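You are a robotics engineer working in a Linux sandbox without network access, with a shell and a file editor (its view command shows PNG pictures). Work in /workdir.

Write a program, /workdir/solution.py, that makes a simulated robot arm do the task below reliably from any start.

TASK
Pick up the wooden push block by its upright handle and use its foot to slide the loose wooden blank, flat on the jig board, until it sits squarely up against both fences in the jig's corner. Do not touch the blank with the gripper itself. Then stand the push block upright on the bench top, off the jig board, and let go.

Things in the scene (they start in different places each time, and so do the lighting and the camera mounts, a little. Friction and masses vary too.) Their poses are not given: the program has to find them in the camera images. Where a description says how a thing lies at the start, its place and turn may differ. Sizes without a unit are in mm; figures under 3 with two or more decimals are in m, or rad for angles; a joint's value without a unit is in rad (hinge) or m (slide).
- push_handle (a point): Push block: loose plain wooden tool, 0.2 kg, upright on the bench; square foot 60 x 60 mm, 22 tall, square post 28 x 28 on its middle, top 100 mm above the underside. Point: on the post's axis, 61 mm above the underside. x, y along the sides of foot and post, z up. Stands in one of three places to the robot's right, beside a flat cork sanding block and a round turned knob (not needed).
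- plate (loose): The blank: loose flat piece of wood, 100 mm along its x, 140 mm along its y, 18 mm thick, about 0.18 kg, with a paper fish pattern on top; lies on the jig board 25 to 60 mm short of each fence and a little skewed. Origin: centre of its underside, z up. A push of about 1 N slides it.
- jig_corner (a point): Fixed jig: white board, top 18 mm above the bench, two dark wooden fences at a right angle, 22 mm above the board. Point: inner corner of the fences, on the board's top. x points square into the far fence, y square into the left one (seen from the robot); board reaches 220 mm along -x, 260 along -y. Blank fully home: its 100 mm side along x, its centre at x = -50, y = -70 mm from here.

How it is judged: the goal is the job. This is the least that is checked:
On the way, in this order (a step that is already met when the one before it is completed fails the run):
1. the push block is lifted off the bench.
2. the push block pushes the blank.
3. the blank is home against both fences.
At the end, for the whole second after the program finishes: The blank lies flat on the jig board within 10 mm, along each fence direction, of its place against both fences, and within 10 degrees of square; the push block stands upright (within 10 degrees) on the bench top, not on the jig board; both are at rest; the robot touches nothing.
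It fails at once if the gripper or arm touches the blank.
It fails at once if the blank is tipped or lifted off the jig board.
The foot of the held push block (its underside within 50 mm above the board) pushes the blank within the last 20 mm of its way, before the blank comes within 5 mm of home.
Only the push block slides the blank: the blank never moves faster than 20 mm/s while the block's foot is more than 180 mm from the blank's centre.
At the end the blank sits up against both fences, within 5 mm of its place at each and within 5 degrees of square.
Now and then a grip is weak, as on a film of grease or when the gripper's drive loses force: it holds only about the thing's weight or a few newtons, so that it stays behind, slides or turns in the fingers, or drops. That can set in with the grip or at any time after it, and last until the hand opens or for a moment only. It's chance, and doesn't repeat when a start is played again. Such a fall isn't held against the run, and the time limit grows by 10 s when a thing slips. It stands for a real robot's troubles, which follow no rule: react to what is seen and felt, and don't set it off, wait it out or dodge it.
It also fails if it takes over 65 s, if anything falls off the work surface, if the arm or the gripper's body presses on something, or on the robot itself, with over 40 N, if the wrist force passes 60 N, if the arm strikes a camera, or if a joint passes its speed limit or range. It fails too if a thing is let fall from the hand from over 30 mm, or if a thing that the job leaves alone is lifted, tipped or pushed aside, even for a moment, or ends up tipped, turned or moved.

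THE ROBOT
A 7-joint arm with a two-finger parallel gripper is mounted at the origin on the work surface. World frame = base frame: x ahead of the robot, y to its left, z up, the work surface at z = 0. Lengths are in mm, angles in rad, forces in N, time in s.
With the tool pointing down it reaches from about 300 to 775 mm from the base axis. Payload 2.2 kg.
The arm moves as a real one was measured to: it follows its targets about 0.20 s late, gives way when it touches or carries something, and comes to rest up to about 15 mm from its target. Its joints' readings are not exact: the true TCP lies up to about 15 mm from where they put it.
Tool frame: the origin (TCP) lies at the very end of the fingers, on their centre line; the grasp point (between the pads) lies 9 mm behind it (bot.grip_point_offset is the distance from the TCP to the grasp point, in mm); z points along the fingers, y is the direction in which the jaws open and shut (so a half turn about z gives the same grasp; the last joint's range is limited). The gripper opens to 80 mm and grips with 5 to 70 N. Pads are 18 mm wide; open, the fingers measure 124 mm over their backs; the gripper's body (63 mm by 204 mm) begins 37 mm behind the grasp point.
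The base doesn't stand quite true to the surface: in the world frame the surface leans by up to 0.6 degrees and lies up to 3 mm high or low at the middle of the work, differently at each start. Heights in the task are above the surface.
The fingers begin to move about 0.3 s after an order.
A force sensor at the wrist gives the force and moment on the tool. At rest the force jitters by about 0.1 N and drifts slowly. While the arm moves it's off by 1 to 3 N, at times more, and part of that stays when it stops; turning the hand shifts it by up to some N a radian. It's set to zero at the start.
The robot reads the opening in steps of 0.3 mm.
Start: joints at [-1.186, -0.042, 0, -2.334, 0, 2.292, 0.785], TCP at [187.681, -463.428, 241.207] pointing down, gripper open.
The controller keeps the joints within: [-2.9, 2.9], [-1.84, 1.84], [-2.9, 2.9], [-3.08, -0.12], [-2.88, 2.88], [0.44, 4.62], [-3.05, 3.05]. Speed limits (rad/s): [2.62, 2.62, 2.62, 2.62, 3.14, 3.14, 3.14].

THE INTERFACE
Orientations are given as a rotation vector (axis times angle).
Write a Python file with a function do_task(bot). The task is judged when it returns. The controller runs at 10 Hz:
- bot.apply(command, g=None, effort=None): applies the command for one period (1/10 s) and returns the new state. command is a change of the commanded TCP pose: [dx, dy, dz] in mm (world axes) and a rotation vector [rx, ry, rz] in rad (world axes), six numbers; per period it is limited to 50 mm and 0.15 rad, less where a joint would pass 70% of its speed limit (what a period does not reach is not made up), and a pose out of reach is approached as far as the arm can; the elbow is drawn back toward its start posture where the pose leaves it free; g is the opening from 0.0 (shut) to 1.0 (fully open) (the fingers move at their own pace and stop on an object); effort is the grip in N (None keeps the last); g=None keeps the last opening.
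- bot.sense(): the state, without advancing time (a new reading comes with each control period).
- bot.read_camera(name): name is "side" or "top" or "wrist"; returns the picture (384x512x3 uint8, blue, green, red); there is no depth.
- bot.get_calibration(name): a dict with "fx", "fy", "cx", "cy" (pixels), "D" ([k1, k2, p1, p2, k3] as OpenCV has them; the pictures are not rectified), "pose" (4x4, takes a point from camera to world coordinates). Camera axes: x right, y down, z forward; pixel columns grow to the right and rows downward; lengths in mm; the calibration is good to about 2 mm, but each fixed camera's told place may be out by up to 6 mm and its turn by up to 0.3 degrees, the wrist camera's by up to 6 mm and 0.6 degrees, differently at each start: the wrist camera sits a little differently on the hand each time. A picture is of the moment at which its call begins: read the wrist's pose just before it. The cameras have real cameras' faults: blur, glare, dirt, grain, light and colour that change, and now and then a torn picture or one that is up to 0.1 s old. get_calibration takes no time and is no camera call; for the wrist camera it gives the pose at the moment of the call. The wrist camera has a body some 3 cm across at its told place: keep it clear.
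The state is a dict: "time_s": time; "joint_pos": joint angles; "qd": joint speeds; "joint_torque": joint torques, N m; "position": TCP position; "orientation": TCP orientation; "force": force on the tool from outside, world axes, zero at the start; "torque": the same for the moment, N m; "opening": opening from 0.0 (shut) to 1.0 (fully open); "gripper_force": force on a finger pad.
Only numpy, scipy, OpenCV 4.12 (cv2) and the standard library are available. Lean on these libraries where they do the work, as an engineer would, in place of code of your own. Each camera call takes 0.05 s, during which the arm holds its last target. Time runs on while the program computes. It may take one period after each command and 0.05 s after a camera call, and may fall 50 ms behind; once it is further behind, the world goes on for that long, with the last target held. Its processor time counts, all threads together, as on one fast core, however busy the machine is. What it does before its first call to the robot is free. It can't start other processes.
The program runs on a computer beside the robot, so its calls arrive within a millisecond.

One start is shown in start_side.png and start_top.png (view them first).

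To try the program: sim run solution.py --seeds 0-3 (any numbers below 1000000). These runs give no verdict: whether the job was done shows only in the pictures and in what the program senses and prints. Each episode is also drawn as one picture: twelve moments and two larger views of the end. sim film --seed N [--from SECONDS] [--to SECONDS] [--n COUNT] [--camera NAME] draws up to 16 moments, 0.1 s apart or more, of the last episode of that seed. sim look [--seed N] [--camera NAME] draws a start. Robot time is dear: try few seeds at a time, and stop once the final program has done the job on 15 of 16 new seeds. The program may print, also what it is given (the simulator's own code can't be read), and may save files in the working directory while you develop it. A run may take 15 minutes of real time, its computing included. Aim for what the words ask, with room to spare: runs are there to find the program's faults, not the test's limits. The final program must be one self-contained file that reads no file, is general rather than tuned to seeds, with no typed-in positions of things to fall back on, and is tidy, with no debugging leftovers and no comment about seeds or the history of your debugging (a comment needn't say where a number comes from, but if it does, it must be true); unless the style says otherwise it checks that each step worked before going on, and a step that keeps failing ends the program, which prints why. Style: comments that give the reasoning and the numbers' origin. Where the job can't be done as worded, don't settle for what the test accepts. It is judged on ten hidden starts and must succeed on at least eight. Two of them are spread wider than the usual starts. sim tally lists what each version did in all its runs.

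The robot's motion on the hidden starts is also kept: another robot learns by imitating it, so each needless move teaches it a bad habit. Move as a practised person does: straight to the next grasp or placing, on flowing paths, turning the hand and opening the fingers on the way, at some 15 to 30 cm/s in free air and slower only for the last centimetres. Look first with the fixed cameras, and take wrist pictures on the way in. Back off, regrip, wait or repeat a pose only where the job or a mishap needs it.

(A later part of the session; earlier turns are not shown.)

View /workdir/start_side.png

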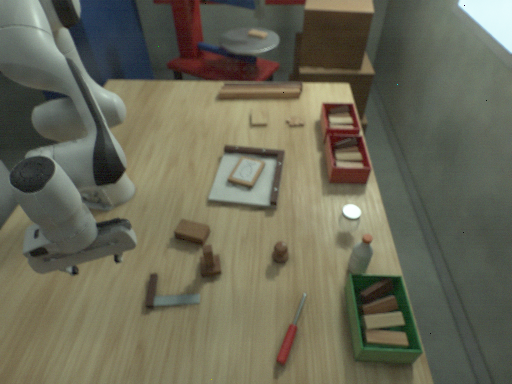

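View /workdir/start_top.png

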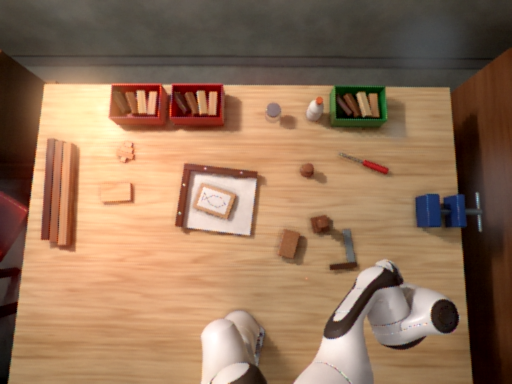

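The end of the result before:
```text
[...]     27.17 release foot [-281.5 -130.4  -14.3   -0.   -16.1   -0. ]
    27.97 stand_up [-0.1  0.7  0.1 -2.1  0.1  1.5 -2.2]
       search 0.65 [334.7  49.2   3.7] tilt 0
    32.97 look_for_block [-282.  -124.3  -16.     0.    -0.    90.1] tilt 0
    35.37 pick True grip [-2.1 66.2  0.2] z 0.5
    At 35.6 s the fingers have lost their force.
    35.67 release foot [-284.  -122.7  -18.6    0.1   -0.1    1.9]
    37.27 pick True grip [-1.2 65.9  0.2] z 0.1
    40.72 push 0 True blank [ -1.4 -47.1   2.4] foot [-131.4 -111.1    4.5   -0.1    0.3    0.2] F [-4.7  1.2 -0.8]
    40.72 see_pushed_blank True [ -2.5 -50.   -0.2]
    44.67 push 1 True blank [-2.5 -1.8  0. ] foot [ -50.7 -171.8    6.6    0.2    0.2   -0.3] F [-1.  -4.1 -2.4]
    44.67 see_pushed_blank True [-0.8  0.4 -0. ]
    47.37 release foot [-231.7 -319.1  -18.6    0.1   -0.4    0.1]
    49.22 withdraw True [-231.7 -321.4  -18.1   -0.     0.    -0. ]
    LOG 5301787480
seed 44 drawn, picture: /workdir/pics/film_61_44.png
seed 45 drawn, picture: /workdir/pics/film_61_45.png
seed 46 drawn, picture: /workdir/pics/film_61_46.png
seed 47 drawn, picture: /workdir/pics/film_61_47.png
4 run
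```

```bash
cd /workdir; sim film --seed 47 --from 16 --to 34 --n 16; sed -n '/^# -* the arm/,$p' solution.py
```

```text
picture: /workdir/pics/part_1_47.png
# ------------------------------------------------------------------ the arm
def workable_yaw(yaw, position):
    """The yaw, unwrapped as the last joint's range has it: with the hand down, that allows from
    2.27 rad to the right of straight out from the base to 3.84 to the left."""
    middle = np.arctan2(position[1], position[0]) + np.pi / 4
    return middle + (yaw - middle + np.pi) % (2 * np.pi) - np.pi


def to_coordinates(hand):
    """Six numbers in which a straight line is a sensible move: position, tilt (two), yaw."""
    axis = np.cross([0, 0, -1], hand[:3, 2])
    tilt = axis * np.arccos(np.clip(-hand[2, 2], -1, 1)) / max(norm(axis), 1e-9)
    yaw = yaw_of(moved(hand, np.r_[0, 0, 0, -tilt]))
    return np.r_[hand[:3, 3], tilt[:2], workable_yaw(yaw, hand[:3, 3])]


def wrist_radius(hand):
    """How far from the base axis the wrist is, some 210 behind the TCP. Much under 300 the
    elbow comes to the end of its range."""
    return norm(carry(hand, [0, 0, -210])[:2])


def to_hand(c):
    return moved(pose(*c[:3], c[5]) @ DOWN, np.r_[0, 0, 0, c[3:5], 0])


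class Arm:
    """Flowing motion. A lead pose runs along straight lines from goal to goal; the arm is sent
    its running mean, which rounds the corners and ramps the speed. The arm sags and sticks by
    several mm, so what it is seen to miss by is fed back."""
    SMOOTHING = 4       # periods in the running mean
    TURN_RATE = 0.9     # rad/s: under 0.15 rad even in a period with a picture
    GAIN = 0.22         # per period; about 0.55 would ring, with the arm 2 to 3 periods late

    def __init__(self, bot):
        self.bot, self.state = bot, bot.sense()
        self.sent = self.pose
        self.lead = to_coordinates(self.sent)
        self.leads = deque([self.lead] * self.SMOOTHING, self.SMOOTHING)
        self.trail = deque([(self.time, self.lead)], 8)
        self.bias = np.zeros(6)
        self.forces = deque([np.zeros(3)] * 3, 3)
        self.reaching = 0.0             # +1 when last moving away from the base, -1 toward it
        self.period = 0.1               # longer when a picture was taken
        self.spare = 0.1                # s of travel that the lead still has in this period
        self.gap = FULL_OPENING
        self.watch = lambda: None       # called after each period

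    @property
    def time(self):
        return self.state["time_s"]

    @property
    def pose(self):
        return moved(np.eye(4), np.r_[self.state["position"], self.state["orientation"]])

    @property
    def opening(self):
        return self.state["opening"] * FULL_OPENING

    def tick(self, pressing=None):
        """One period. Along `pressing` the arm is left to give way."""
        self.leads.append(self.lead)
        wanted, before = np.mean(self.leads, 0), self.time
        # Joint friction lifts the hand when it reaches out and drops it when it draws in: by
        # 3 mm plus 0.025 s of the radial speed (fitted to logged motion near the bench).
        outward = norm(wanted[:2]) - norm(self.trail[-1][1][:2])
        self.reaching = np.clip(self.reaching + outward / 5, -1, 1)
        lift = 3 * self.reaching + 0.025 * np.clip(outward / self.period, -200, 200)
        change = difference(moved(pose(z=-lift) @ to_hand(wanted), self.bias), self.sent)
        change /= max(1.0, norm(change[:3]) / 45, norm(change[3:]) / 0.14)
        self.sent = moved(self.sent, change)
        self.state = self.bot.apply(change, self.gap / FULL_OPENING, GRIP_FORCE)
        self.spare = self.period = min(self.time - before, 0.15)
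        if self.state["joint_pos"][3] < -3.05:
            raise GiveUp("the arm would have to fold up against itself")
        self.forces.append(self.state["force"])
        self.trail.append((self.time, wanted))

        # The lag differs with the direction, so compare with the nearest of the recent targets.
        times, targets = map(np.array, zip(*self.trail))
        past = np.array([np.interp(self.time - np.arange(0.14, 0.3, 0.02), times, k) for k in targets.T]).T
        nearest = past[norm(past[:, :3] - self.state["position"], axis=1).argmin()]
        miss = difference(to_hand(nearest), self.pose)
        if pressing is not None:
            miss[:3] -= pressing * (miss[:3] @ pressing)
        if self.state["force"][2] > 3.5 and (pressing is None or abs(pressing[2]) < 0.5):
            miss[2] = max(miss[2], 1.0)     # dragging on a surface: ease off, don't bear down
        speed = norm(past[0, :3] - past[-1, :3]) / 0.14
        limit = np.array([28.0] * 3 + [0.2] * 3)    # room also for what a speed limit cuts off
        self.bias = np.clip(self.bias + self.GAIN / (1 + (speed / 120) ** 2) * miss, -limit, limit)
        self.watch()

    def move(self, goal, speed, pressing=None, stop_at=None):
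        """Run the lead to goal(), which may change on the way as things are seen better. The arm
        is then still under way, so the next move flows on from this one. With `stop_at`, halt
        and return True once the force against `pressing` has grown by that much."""
        resting = np.median(self.forces, 0)
        target = to_coordinates(goal())
        while True:
            left = target - self.lead
            needs = max(norm(left[:3]) / speed, norm(left[3:]) / self.TURN_RATE)
            if needs <= self.spare:
                self.lead, self.spare = target, self.spare - needs
                return False
            self.lead = self.lead + left * self.spare / needs
            self.tick(pressing)
            if stop_at and (resting - self.state["force"]) @ pressing > stop_at:
                self.halt(self.trail[-1][1])
                return True
            newer = to_coordinates(goal())
            self.lead, target = self.lead + newer - target, newer

    def halt(self, lead):
        """Drop the rest of the motion under way, and keep to this lead pose."""
        self.lead = lead
        self.leads.extend([self.lead] * self.SMOOTHING)

    def stay(self, goal, until, seconds, pressing=None):
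        """Keep to goal() until until() holds; False if it doesn't in that time."""
        end = self.time + seconds
        while not until():
            if self.time > end:
                return False
            self.lead = to_coordinates(goal())
            self.tick(pressing)
        return True

    def here(self):
        """The present lead pose, as a goal."""
        T = to_hand(self.lead)
        return lambda: T

    def off(self, T):
        """Where the TCP is in the frame T."""
        return carry(inv(T), self.state["position"])


# ------------------------------------------------------------------ the job
UP = np.array([0.0, 0.0, 1.0])


class Job:
    """`jig` and `block` (where it last stood) are poses in the world as the arm reads it;
    `blank` is in the jig's frame; `grip` is the held block in the tool frame."""

    def __init__(self, bot):
        self.bot, self.arm = bot, Arm(bot)
        self.arm.watch = self.watch
        self.jig = self.surveyed_jig = self.blank = self.block = self.first_place = self.clutter = None
        self.jig_sights, self.block_sights, self.board_heights = [], [], []
        self.mount_error = np.zeros(3)      # of the wrist camera, in the tool frame
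        self.grip, self.grip_sights = None, []
        self.guarding = False               # whether a weak grip interrupts the move under way
        self.doubts = 0                     # pictures in a row that suggest a slip
        self.on_view = None                 # what to do with wrist pictures taken on the way
        self.next_look = 0.0
        self.axis = self.pushes = 0         # the next push (0: along x, 1: along y); pushes made
        self.home = self.home_seen = False

    # ---- seeing
    def view(self, name):
        calibration = self.bot.get_calibration(name)
        if name != "wrist":
            return View(self.bot.read_camera(name), calibration)
        # Near things are out of focus; at half size their edges are as sharp as the fit expects.
        view = View(self.bot.read_camera(name), calibration, 0.5)
        view.hand, view.hand_shape = self.arm.pose, hand_shape(self.arm.opening)
        view.pose[:3, 3] -= view.hand[:3, :3] @ self.mount_error
        return view

    def survey(self):
        """Find everything in the fixed cameras; look again if a picture fits badly."""
        for _ in range(4):
            views = [self.view("top"), self.view("side")]
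            jigs = find_jig(views)
            jig = median_pose([f.T for f in jigs])
            for view, seen in zip(views, jigs):     # make the two cameras agree at the jig
                view.pose[:3, 3] += jig[:3, 3] - seen.T[:3, 3]
            blank, block = find_blank(views, jig), find_block(views)
            apart = difference(jigs[0].T, jigs[1].T)
            if (norm(apart[:3]) < 30 and abs(apart[5]) < 0.03 and min(f.quality for f in jigs) > 0.25
                    and blank.quality > 0.25 and block.quality > 0.38):
                break
        else:
            raise GiveUp("the fixed cameras don't show the jig, the blank and the push block")
        self.jig = self.surveyed_jig = jig
        self.block, self.blank = block.T, inv(jig) @ blank.T
        self.clutter = Clutter(*views, jig, block.T)

    def calibrate_wrist(self):
        """The pads' place on the hand is known, so their picture shows where the camera sits."""
        gap = self.arm.opening
        pads = Part(both_fingers([[[-8, 1, -18], [8, 9, -0.5]]], gap), DARK - 1.5 * WARM, 0.1, 3,
                    behind=both_fingers([[[-12, 10, -50], [12, 30, 2]]], gap))
        for _ in range(3):
            view = self.view("wrist")
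            hand, view.hand = view.hand, None
            seen = fit([view], [pads], hand, [4, 4, 4, 0, 0, 0], level_tries(8, 1, rise=8), 14)
            if seen.quality > 0.55:
                self.mount_error = (inv(hand) @ seen.T)[:3, 3]
                return
        print("The pads can't be made out; going on with the wrist camera's told place.")

    def watch(self):
        """After each period: feel the grip, and every few periods take a wrist picture."""
        if self.grip is not None:
            self.feel_grip()
        if (self.guarding or self.on_view) and self.arm.time >= self.next_look:
            self.next_look = self.arm.time + (0.2 if self.on_view else 0.3)
            view = self.view("wrist")
            if self.guarding:
                self.see_grip(view)
            if self.on_view:
                self.on_view(view)

    def see_block(self, view):
        """Correct the loose block's pose. The median of three sights drops a stale picture."""
        if not view.holds(view.project(carry(self.block, [[0, 0, 0], [0, 0, 60]])), 20).all():
            return
        lean = 0.015 if tilt_of(self.block) > 0.05 else 0.0
        seen = fit([view], BLOCK_PARTS, self.block, [20, 20, 8, lean, lean, 0.15],
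                   level_tries(24, 2, 0.06, 0.06, 8, 4), 34)
        if seen.quality > 0.45 and seen.support > 12:
            self.block_sights.append(seen.T)
            self.block = median_pose(self.block_sights[-3:])

    def block_is_certain(self):
        """Two recent sights agree."""
        misses = sorted(norm(T[:3, 3] - self.block[:3, 3]) for T in self.block_sights[-3:])
        return len(misses) > 1 and misses[1] < 4

    def see_work(self, view):
        """On the way in, correct the poses of the jig and the blank. The two are shifted
        together first, so that a fence's shadow can't pass for the fence."""
        blank, held = self.jig @ self.blank, (view.hand @ self.grip, BLOCK)
        if not view.holds(view.project(carry(blank, grid([-45, 45], [-65, 0, 65], [BLANK_THICK])))).any():
            return
        tries = level_tries(21, 3, rise=6, rise_step=3)
        shift = tries[np.argmax(votes([view], JIG_PARTS, self.jig, tries, 30, [held, (blank, BLANK)])
                                + votes([view], BLANK_PARTS, blank, tries, 30, [held, (self.jig, FENCES)]))]
        jig = moved(self.jig, shift)
        seen = fit([view], BLANK_PARTS, moved(blank, shift), [10, 10, 3, 0, 0, 0.1],
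                   level_tries(10, 2, 0.09, 0.03), 20, [held, (jig, FENCES)])
        blank_shows = seen.quality > 0.5 and seen.support > 14
        # The blank's size in the picture gives the board's height, if both its ends show.
        ends = view.project(carry(seen.T, [[-45, -65, BLANK_THICK], [-45, 65, BLANK_THICK]]))
        if blank_shows and view.holds(ends).all():
            self.board_heights.append(seen.T[2, 3])
        height = np.median(self.board_heights[-5:])
        jig = fit([view], JIG_PARTS, at_height(jig, seen.T[2, 3] if blank_shows else height),
                  [3, 3, 0, 0, 0, 0.01], screens=[held, (seen.T, BLANK)])
        if blank_shows:
            self.blank = at_height(inv(jig.T) @ seen.T, 0.0)
        if blank_shows or (jig.quality > 0.5 and jig.support > 8):
            self.jig_sights.append(jig.T)
            self.jig = at_height(median_pose(([self.jig] + self.jig_sights)[-3:]), height)

    def see_pushed_blank(self):
        """Measure the blank against the jig in one wrist picture; False if it doesn't show."""
        for wide in (1, 2):
            view = self.view("wrist")
            held = (view.hand @ self.grip, BLOCK)
            # Leave out places inside a fence: in glare its edge can pass for the paper's.
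            tries = level_tries(18 * wide, 2, 0.12 * wide, 0.03)
            tries = tries[(tries[:, :2] @ self.jig[:2, :2] < self.gaps() + 6).all(1)]
            blank = fit([view], BLANK_PARTS, self.jig @ self.blank, np.array([12, 12, 0, 0, 0, 0.1]) * wide,
                        tries, 32 * wide, [held, (self.jig, FENCES)])
            if blank.quality > 0.4 and blank.support > 8:
                jig = fit([view], JIG_PARTS, self.jig, [3, 3, 0, 0, 0, 0.01], level_tries(5, 1), 9,
                          [held, (blank.T, BLANK)])
                seen = inv(jig.T) @ blank.T
                if (seen[:2, 3] + BLANK_HALF).max() < 5:
                    self.jig, self.blank = jig.T, seen
                    return True
        return False

    def side_view_denies_home(self):
        """With the arm out of the way: does the side camera clearly show the blank off home?"""
        view = self.view("side")
        jig = fit([view], JIG_PARTS, self.surveyed_jig, [15, 15, 0, 0, 0, 0.02], level_tries(16, 2), 25)
        blank = find_blank([view], jig.T)
        if jig.quality < 0.4 or blank.quality < 0.45:
            print("The blank was felt to stop at both fences, but no camera shows it clearly.")
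            return False
        self.blank = inv(jig.T) @ blank.T
        self.axis = int(self.gaps().argmax())
        return self.gaps().max() > 5 or abs(yaw_of(self.blank)) > 0.07

    def gaps(self):
        """How far the blank's centre is from home, along the jig's x and y."""
        return -BLANK_HALF - self.blank[:2, 3]

    # ---- watching the grip
< truncated lines 296-441 >
...eir order while the hand is still settling.
        arm.stay(there, lambda: norm(arm.off(there()) / [4, 4, 14]) < 1, 1.5)
        arm.gap, self.on_view = 0.0, None
        arm.stay(there, lambda: arm.opening < 2 * POST_HALF + 1.5, 1.2)
        arm.stay(there, lambda: arm.state["gripper_force"] > 0.9 * GRIP_FORCE, 0.25)
        if not self.holding():
            return False
        # The pads centre the post and square it up; the rest stays as it was.
        self.grip = moved(inv(hand), difference(inv(arm.pose) @ self.block, inv(hand)) * [1, 0, 1, 0, 1, 0])
        return True

    def pick(self):
        """Take the standing block by its post, from above."""
        # Of the four ways to grip a square post, the one that needs the least turning in all.
        between = (self.arm.lead[5] + yaw_of(self.jig)) / 2
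        self.block = max(quarter_turns(self.block), key=lambda T: np.cos(yaw_of(T) - between))
        if not self.grasp(pose(z=GRIP_HEIGHT) @ DOWN, BLOCK_TALL - GRIP_HEIGHT, OPEN):
            return False
        if self.first_place is None:    # the bench under the block is a first guess for the board
            self.first_place = self.block
            self.board_heights.append(self.block[2, 3] + BOARD_TOP)
            self.jig = at_height(self.jig, self.board_heights[0])
        self.guarding, self.doubts, self.next_look = True, 0, self.arm.time + 0.3
        return True

    def behind_blank(self):
        """Where the foot's centre starts the next push, in the jig's frame."""
        axis, skew = self.axis, abs(yaw_of(self.blank))
        start = self.blank[:2, 3].copy()
        start[axis] -= BLANK_HALF[axis] / np.cos(skew) + FOOT_HALF * (1 + np.tan(skew)) + STANDOFF
        start[1 - axis] = min(start[1 - axis], -FOOT_HALF - 26)     # well clear of the other fence
        return start

    def come_down_behind_blank(self):
        """Bring the foot in from afar, with wrist pictures on the way."""
        arm, sights, height = self.arm, len(self.jig_sights), BLANK_THICK + 18
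        over, low = self.on_board(self.behind_blank, height), self.on_board(self.behind_blank)
        self.on_view = self.see_work
        self.travel(lambda: over() @ self.grip)
        arm.move(over, NEAR)
        if not arm.stay(over, lambda: len(self.jig_sights) > sights + 1, 2.0):
            raise GiveUp("the wrist camera shows neither the blank nor the jig where they should be")
        # The hand trails the lead: it must be past the blank's edge before the foot is that low.
        arm.stay(over, lambda: norm(arm.off(over())[:2]) < 45, 1.0)
        arm.move(low, 90)
        arm.stay(low, lambda: self.foot()[2, 3] < BLANK_THICK + 4, 1.0)
        self.on_view = None

    def go_round_blank(self):
        """From the end of one push, round the blank's free corner to the start of the other."""
        arm, axis = self.arm, self.axis
        clear = carry(self.blank, grid([-1, 1], [-1, 1], [0]) * [*BLANK_HALF, 0]).min(0)[:2] - FOOT_HALF
        # Wide on the robot's side, where the bench is bare; other things may stand on the right.
        corner = clear - [26, 17]
        backed = self.foot()[:2, 3]
        backed[1 - axis] = corner[1 - axis]
        arm.move(self.on_board(lambda: backed), NEAR)
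        arm.move(self.on_board(lambda: corner), 170)
        # The hand would cut the corner: turn in only once it is nearly past.
        arm.stay(self.on_board(lambda: corner), lambda: self.foot()[axis, 3] < clear[axis] + 4, 1.5)
        arm.move(self.on_board(self.behind_blank), 150)
        arm.stay(arm.here(), lambda: self.foot()[2, 3] < SKIM + 5, 1.0)     # not over the blank

    def push(self):
        """Push the blank toward one fence; True if it was felt to stop. The foot's flat face
        squares it on the way. The foot also drifts 6 mm toward the other fence, so that what
        friction there is draws the blank toward that one and not away from it."""
        arm, axis = self.arm, self.axis
        start, ahead, step = self.behind_blank(), self.jig[:3, axis], np.eye(2)[axis]
        end = start.copy()
        end[axis] = -2 * BLANK_HALF[axis] - FOOT_HALF
        end[1 - axis] += 6
        try:
            # The arm gives about 2 mm per N (measured), so the target has to pass the end.
            return (arm.move(self.on_board(lambda: end - 10 * step), PUSHING, ahead, 2 * STOP_FORCE)
                    or arm.move(self.on_board(lambda: end + 35 * step), FEELING, ahead, STOP_FORCE))
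        finally:        # however the push ends, the blank is now ahead of the foot
            reached = min(self.foot()[axis, 3] + FOOT_HALF + BLANK_HALF[axis], -BLANK_HALF[axis])
            way = max(reached - self.blank[axis, 3], 0.0)
            self.blank = pose(*(self.blank[:2, 3] + way * step), 0, yaw_of(self.blank) * max(0, 1 - way / 35))

    def push_home(self):
        """Push along x, then along y; more only if the blank is then short or askew."""
        self.come_down_behind_blank()
        while True:
            first_fence = self.gaps()[1 - self.axis] < 8
            stopped = self.push()
            self.pushes += 1
            self.home_seen = self.see_pushed_blank()
            # Along the push, the felt stop is the finer measure: the picture need only bear it
            # out. Across it the picture shows blank and fence side by side.
            along, across = self.gaps()[[self.axis, 1 - self.axis]]
            self.home = (stopped and along < 7 and abs(yaw_of(self.blank)) < SQUARE_WITHIN
                         and (across < HOME_WITHIN if self.home_seen else first_fence))
            if self.home:
                return
            if self.pushes >= 7:
                raise GiveUp("the blank won't go home; it stays %.0f and %.0f mm short" % tuple(self.gaps()))
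            self.axis = 1 - self.axis
            self.go_round_blank()

    def back_off(self):
        """Draw a low foot straight back from the blank, so that its next move can't drag it."""
        foot = inv(self.jig) @ self.held()
        away = carry(inv(self.blank), self.foot()[:3, 3])[:2]
        gaps = np.abs(away) - BLANK_HALF - FOOT_HALF
        axis = np.argmax(gaps)
        if foot[2, 3] < BLANK_THICK + 4 and gaps[axis] < STANDOFF:
            place = self.foot()[:2, 3] + self.blank[:2, axis] * np.sign(away[axis]) * 22
            self.arm.move(self.on_board(lambda: place, max(foot[2, 3], SKIM)), NEAR)

    def put_down(self, place):
        """Stand the block at the place, feeling for the surface, and open the fingers."""
        arm = self.arm

        def over(height):
            return self.holding_at(lambda: place @ pose(z=height))

        if norm((self.held() - place)[:2, 3]) > 6:
            self.travel(lambda: place @ pose(z=12))
            arm.stay(arm.here(), lambda: norm(arm.off(over(0)())[:2]) < 25, 1.0)
        arm.move(over(min(10, self.held()[2, 3] - place[2, 3])), NEAR)
        arm.stay(arm.here(), lambda: arm.off(over(0)())[2] > -30, 1.0)
        self.guarding, self.on_view = False, None   # the landing may shift a weakly held block
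        # Such a block may also slide up through the fingers unfelt, but with their ends 54 above
        # the surface the palm meets the post. Aiming lower than that, a landing is always felt.
        lowest = at_height(over(0)(), place[2, 3] + 35)
        if not arm.move(lambda: lowest, FEELING, -UP, TOUCH_FORCE):
            raise GiveUp("the push block's landing can't be felt")
        self.block = pose(*(arm.pose @ self.grip)[:2, 3], place[2, 3], yaw_of(arm.pose))
        self.let_go()

    def let_go(self):
        self.grip, self.guarding, self.on_view, self.arm.gap = None, False, None, OPEN
        if not self.arm.stay(self.arm.here(), lambda: self.arm.opening > OPEN - 18, 2.0, UP):
            raise GiveUp("the fingers won't open")

    def withdraw(self):
        """Rise clear of the post; True if the block is then seen standing."""
        arm = self.arm
        clear = at_height(arm.here()(), self.block[2, 3] + BLOCK_TALL + 35)
        self.block_sights, self.on_view = [], self.see_block
        arm.move(lambda: clear, 170)
        arm.stay(lambda: clear, lambda: self.block_is_certain() and norm(arm.off(clear)) < 8, 2.0)
        self.on_view = None
        return self.block_is_certain()

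    def block_is_put_away(self):
        return (tilt_of(self.block) < 0.1 and self.block[2, 3] < self.jig[2, 3] - BOARD_TOP / 2
                and outside(self.block[None, :2, 3], self.jig, BOARD)[0] > FOOT_HALF)

    # ---- mishaps
    def misfit(self, block):
        """By how many mm a pose of the block floats above, or sinks into, what is under it."""
        corners = carry(block, np.vstack([grid(*box.T) for box in BLOCK]))
        return max((corners[:, 2] - self.floor(corners[:, :2], 12)).min(),
                   (self.jig_floor(corners[:, :2], -12) - corners[:, 2]).max())

    def look_for_block(self, near):
        """Open the hand, rise to where the wrist camera sees the block whole, and find it. One
        picture will do if it plainly stands; how it leans or lies takes two, from two places."""
        arm, bench = self.arm, self.jig[2, 3] - BOARD_TOP
        self.grip, self.guarding, self.on_view, arm.gap = None, False, None, OPEN
        clear = at_height(arm.here()(), max(arm.lead[2], bench + BLOCK_TALL + 55))
        arm.move(lambda: clear, NEAR)
        views, any_way = [], (UPRIGHT, ON_ITS_SIDE, LEANING)
        for shift, attitudes, enough in (([-15, 0, 190], [UPRIGHT], 0.62), ([-55, 50, 200], any_way, 0.42),
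                                         ([0, -50, 260], any_way, 0.36)):
            lookout = (pose(yaw=np.arctan2(near[1], near[0]))
                       @ pose(max(norm(near) + shift[0], 330), shift[1], bench + shift[2]) @ DOWN)
            arm.move(lambda: lookout, FAST)
            arm.stay(lambda: lookout, lambda: norm(arm.off(lookout)) < 6 and norm(arm.state["qd"]) < 0.1, 1.5)
            views.append(self.view("wrist"))
            merit, block = find_dropped_block(views[-2:], near, self.jig, self.jig_floor, self.misfit, attitudes)
            if merit > enough:
                self.block = block if tilt_of(block) > 0.1 else pose(*block[:3, 3], yaw_of(block))
                return
        raise GiveUp("the push block is lost from sight")

    def stand_up(self):
        """Stand a fallen block on its foot. It is gripped across the post from above, the camera
        toward the post's end, and set down on the robot's side of the jig with the fingers
        pointing at the base. It is let go up to 0.5 rad short of upright, which keeps the wrist
        over the fences; it rights itself from 0.74 (half foot 30, centre of mass 33 high)."""
        arm = self.arm
        self.block = max(quarter_turns(self.block), key=lambda T: T[2, 0])
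        # Square to the post if the wrist has room for that, else leaning toward the foot.
        for slant in (0.0, 0.1, 0.22):
            across = pose(z=76) @ pitched(-np.pi / 2 - slant) @ pose(z=self.bot.grip_point_offset)
            if wrist_radius(self.block @ across @ pose(z=-90)) > 320:
                break
        if not self.grasp(across, 2 * POST_HALF, OPEN - 8):
            return
        place = self.standing_place(carry(self.jig, [-BOARD_X - 65, -BOARD_Y / 2, 0])[:2], False)
        short = 0.28 + slant
        landing = place @ pose(z=FOOT_HALF * np.sin(short)) @ pitched(-short) @ inv(self.grip)
        high, lifted = place[2, 3] + 190, arm.here()()     # the block hangs up to 85 below the TCP
        arm.move(lambda: at_height(lifted, high), 0.8 * FAST)
        arm.move(lambda: at_height(landing, high), FAST)
        arm.stay(arm.here(), lambda: norm(difference(arm.pose, arm.here()()) / ([30] * 3 + [0.2] * 3)) < 1, 1.5)
        arm.move(lambda: pose(z=15) @ landing, NEAR)
        arm.stay(arm.here(), lambda: arm.pose[2, 3] < landing[2, 3] + 25, 1.5)
        arm.move(lambda: pose(z=-22) @ landing, FEELING, -UP, TOUCH_FORCE)
        self.block = place
        self.let_go()
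        backed = arm.here()() @ pose(z=-40)
        arm.move(lambda: backed, NEAR)

    def recover(self):
        """After a slip: stand the block down if it is still in the fingers, else find it."""
        arm, slipped_at = self.arm, self.arm.pose[:2, 3]
        self.guarding, self.on_view = False, None
        try:
            self.feel_grip()
            lifted = (arm.pose @ self.grip - self.block)[:3, 3]
            in_place = norm(lifted[:2]) < 12 and tilt_of(self.block) < 0.1
            if in_place and lifted[2] < 10:     # it hasn't left the surface: just grip afresh
                arm.halt(to_coordinates(self.block @ inv(self.grip)))
                arm.tick()
                self.let_go()
                return
            self.grip_sights = [self.grip]
            for _ in range(2):                  # while the arm comes to a stop
                self.follow_grip(self.view("wrist"))
                arm.tick()
            self.on_view = self.follow_grip
            if in_place:
                self.put_down(self.block)
                return
            if not self.home and self.foot()[2, 3] < BLANK_THICK and self.see_pushed_blank():
                self.axis = int(self.gaps()[0] < HOME_WITHIN)
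            self.back_off()
            self.put_down(self.standing_place(self.held()[:2, 3], not self.home))
        except Slipped:
            self.look_for_block((slipped_at + arm.pose[:2, 3]) / 2)

    def run(self):
        self.survey()
        self.calibrate_wrist()
        for _ in range(7):
            if tilt_of(self.block) > 0.9:
                print("The push block has fallen over.")
                try:
                    self.stand_up()
                    self.look_for_block(self.block[:2, 3])
                except Slipped:
                    self.look_for_block(self.arm.pose[:2, 3])
                if self.home and self.block_is_put_away():
                    return
                continue
            if not self.pick():
                print("The push block wasn't where it was reached for.")
                self.look_for_block(self.block[:2, 3])
                continue
            try:
                self.feel_grip()
                if not self.home:
                    self.push_home()
                    self.back_off()
                self.put_down(self.standing_place(self.held()[:2, 3], False))
            except Slipped as slip:
                print("At %.1f s %s." % (self.arm.time, slip))
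                self.recover()
            if self.home:
                if not self.withdraw():
                    self.look_for_block(self.block[:2, 3])
                self.home = self.home_seen or not self.side_view_denies_home()
                if self.home and self.block_is_put_away():
                    return
        raise GiveUp("seven grasps weren't enough to finish")


def do_task(bot):
    try:
        Job(bot).run()
    except GiveUp as reason:
        print("Giving up:", reason)
```

View /workdir/pics/part_1_47.png

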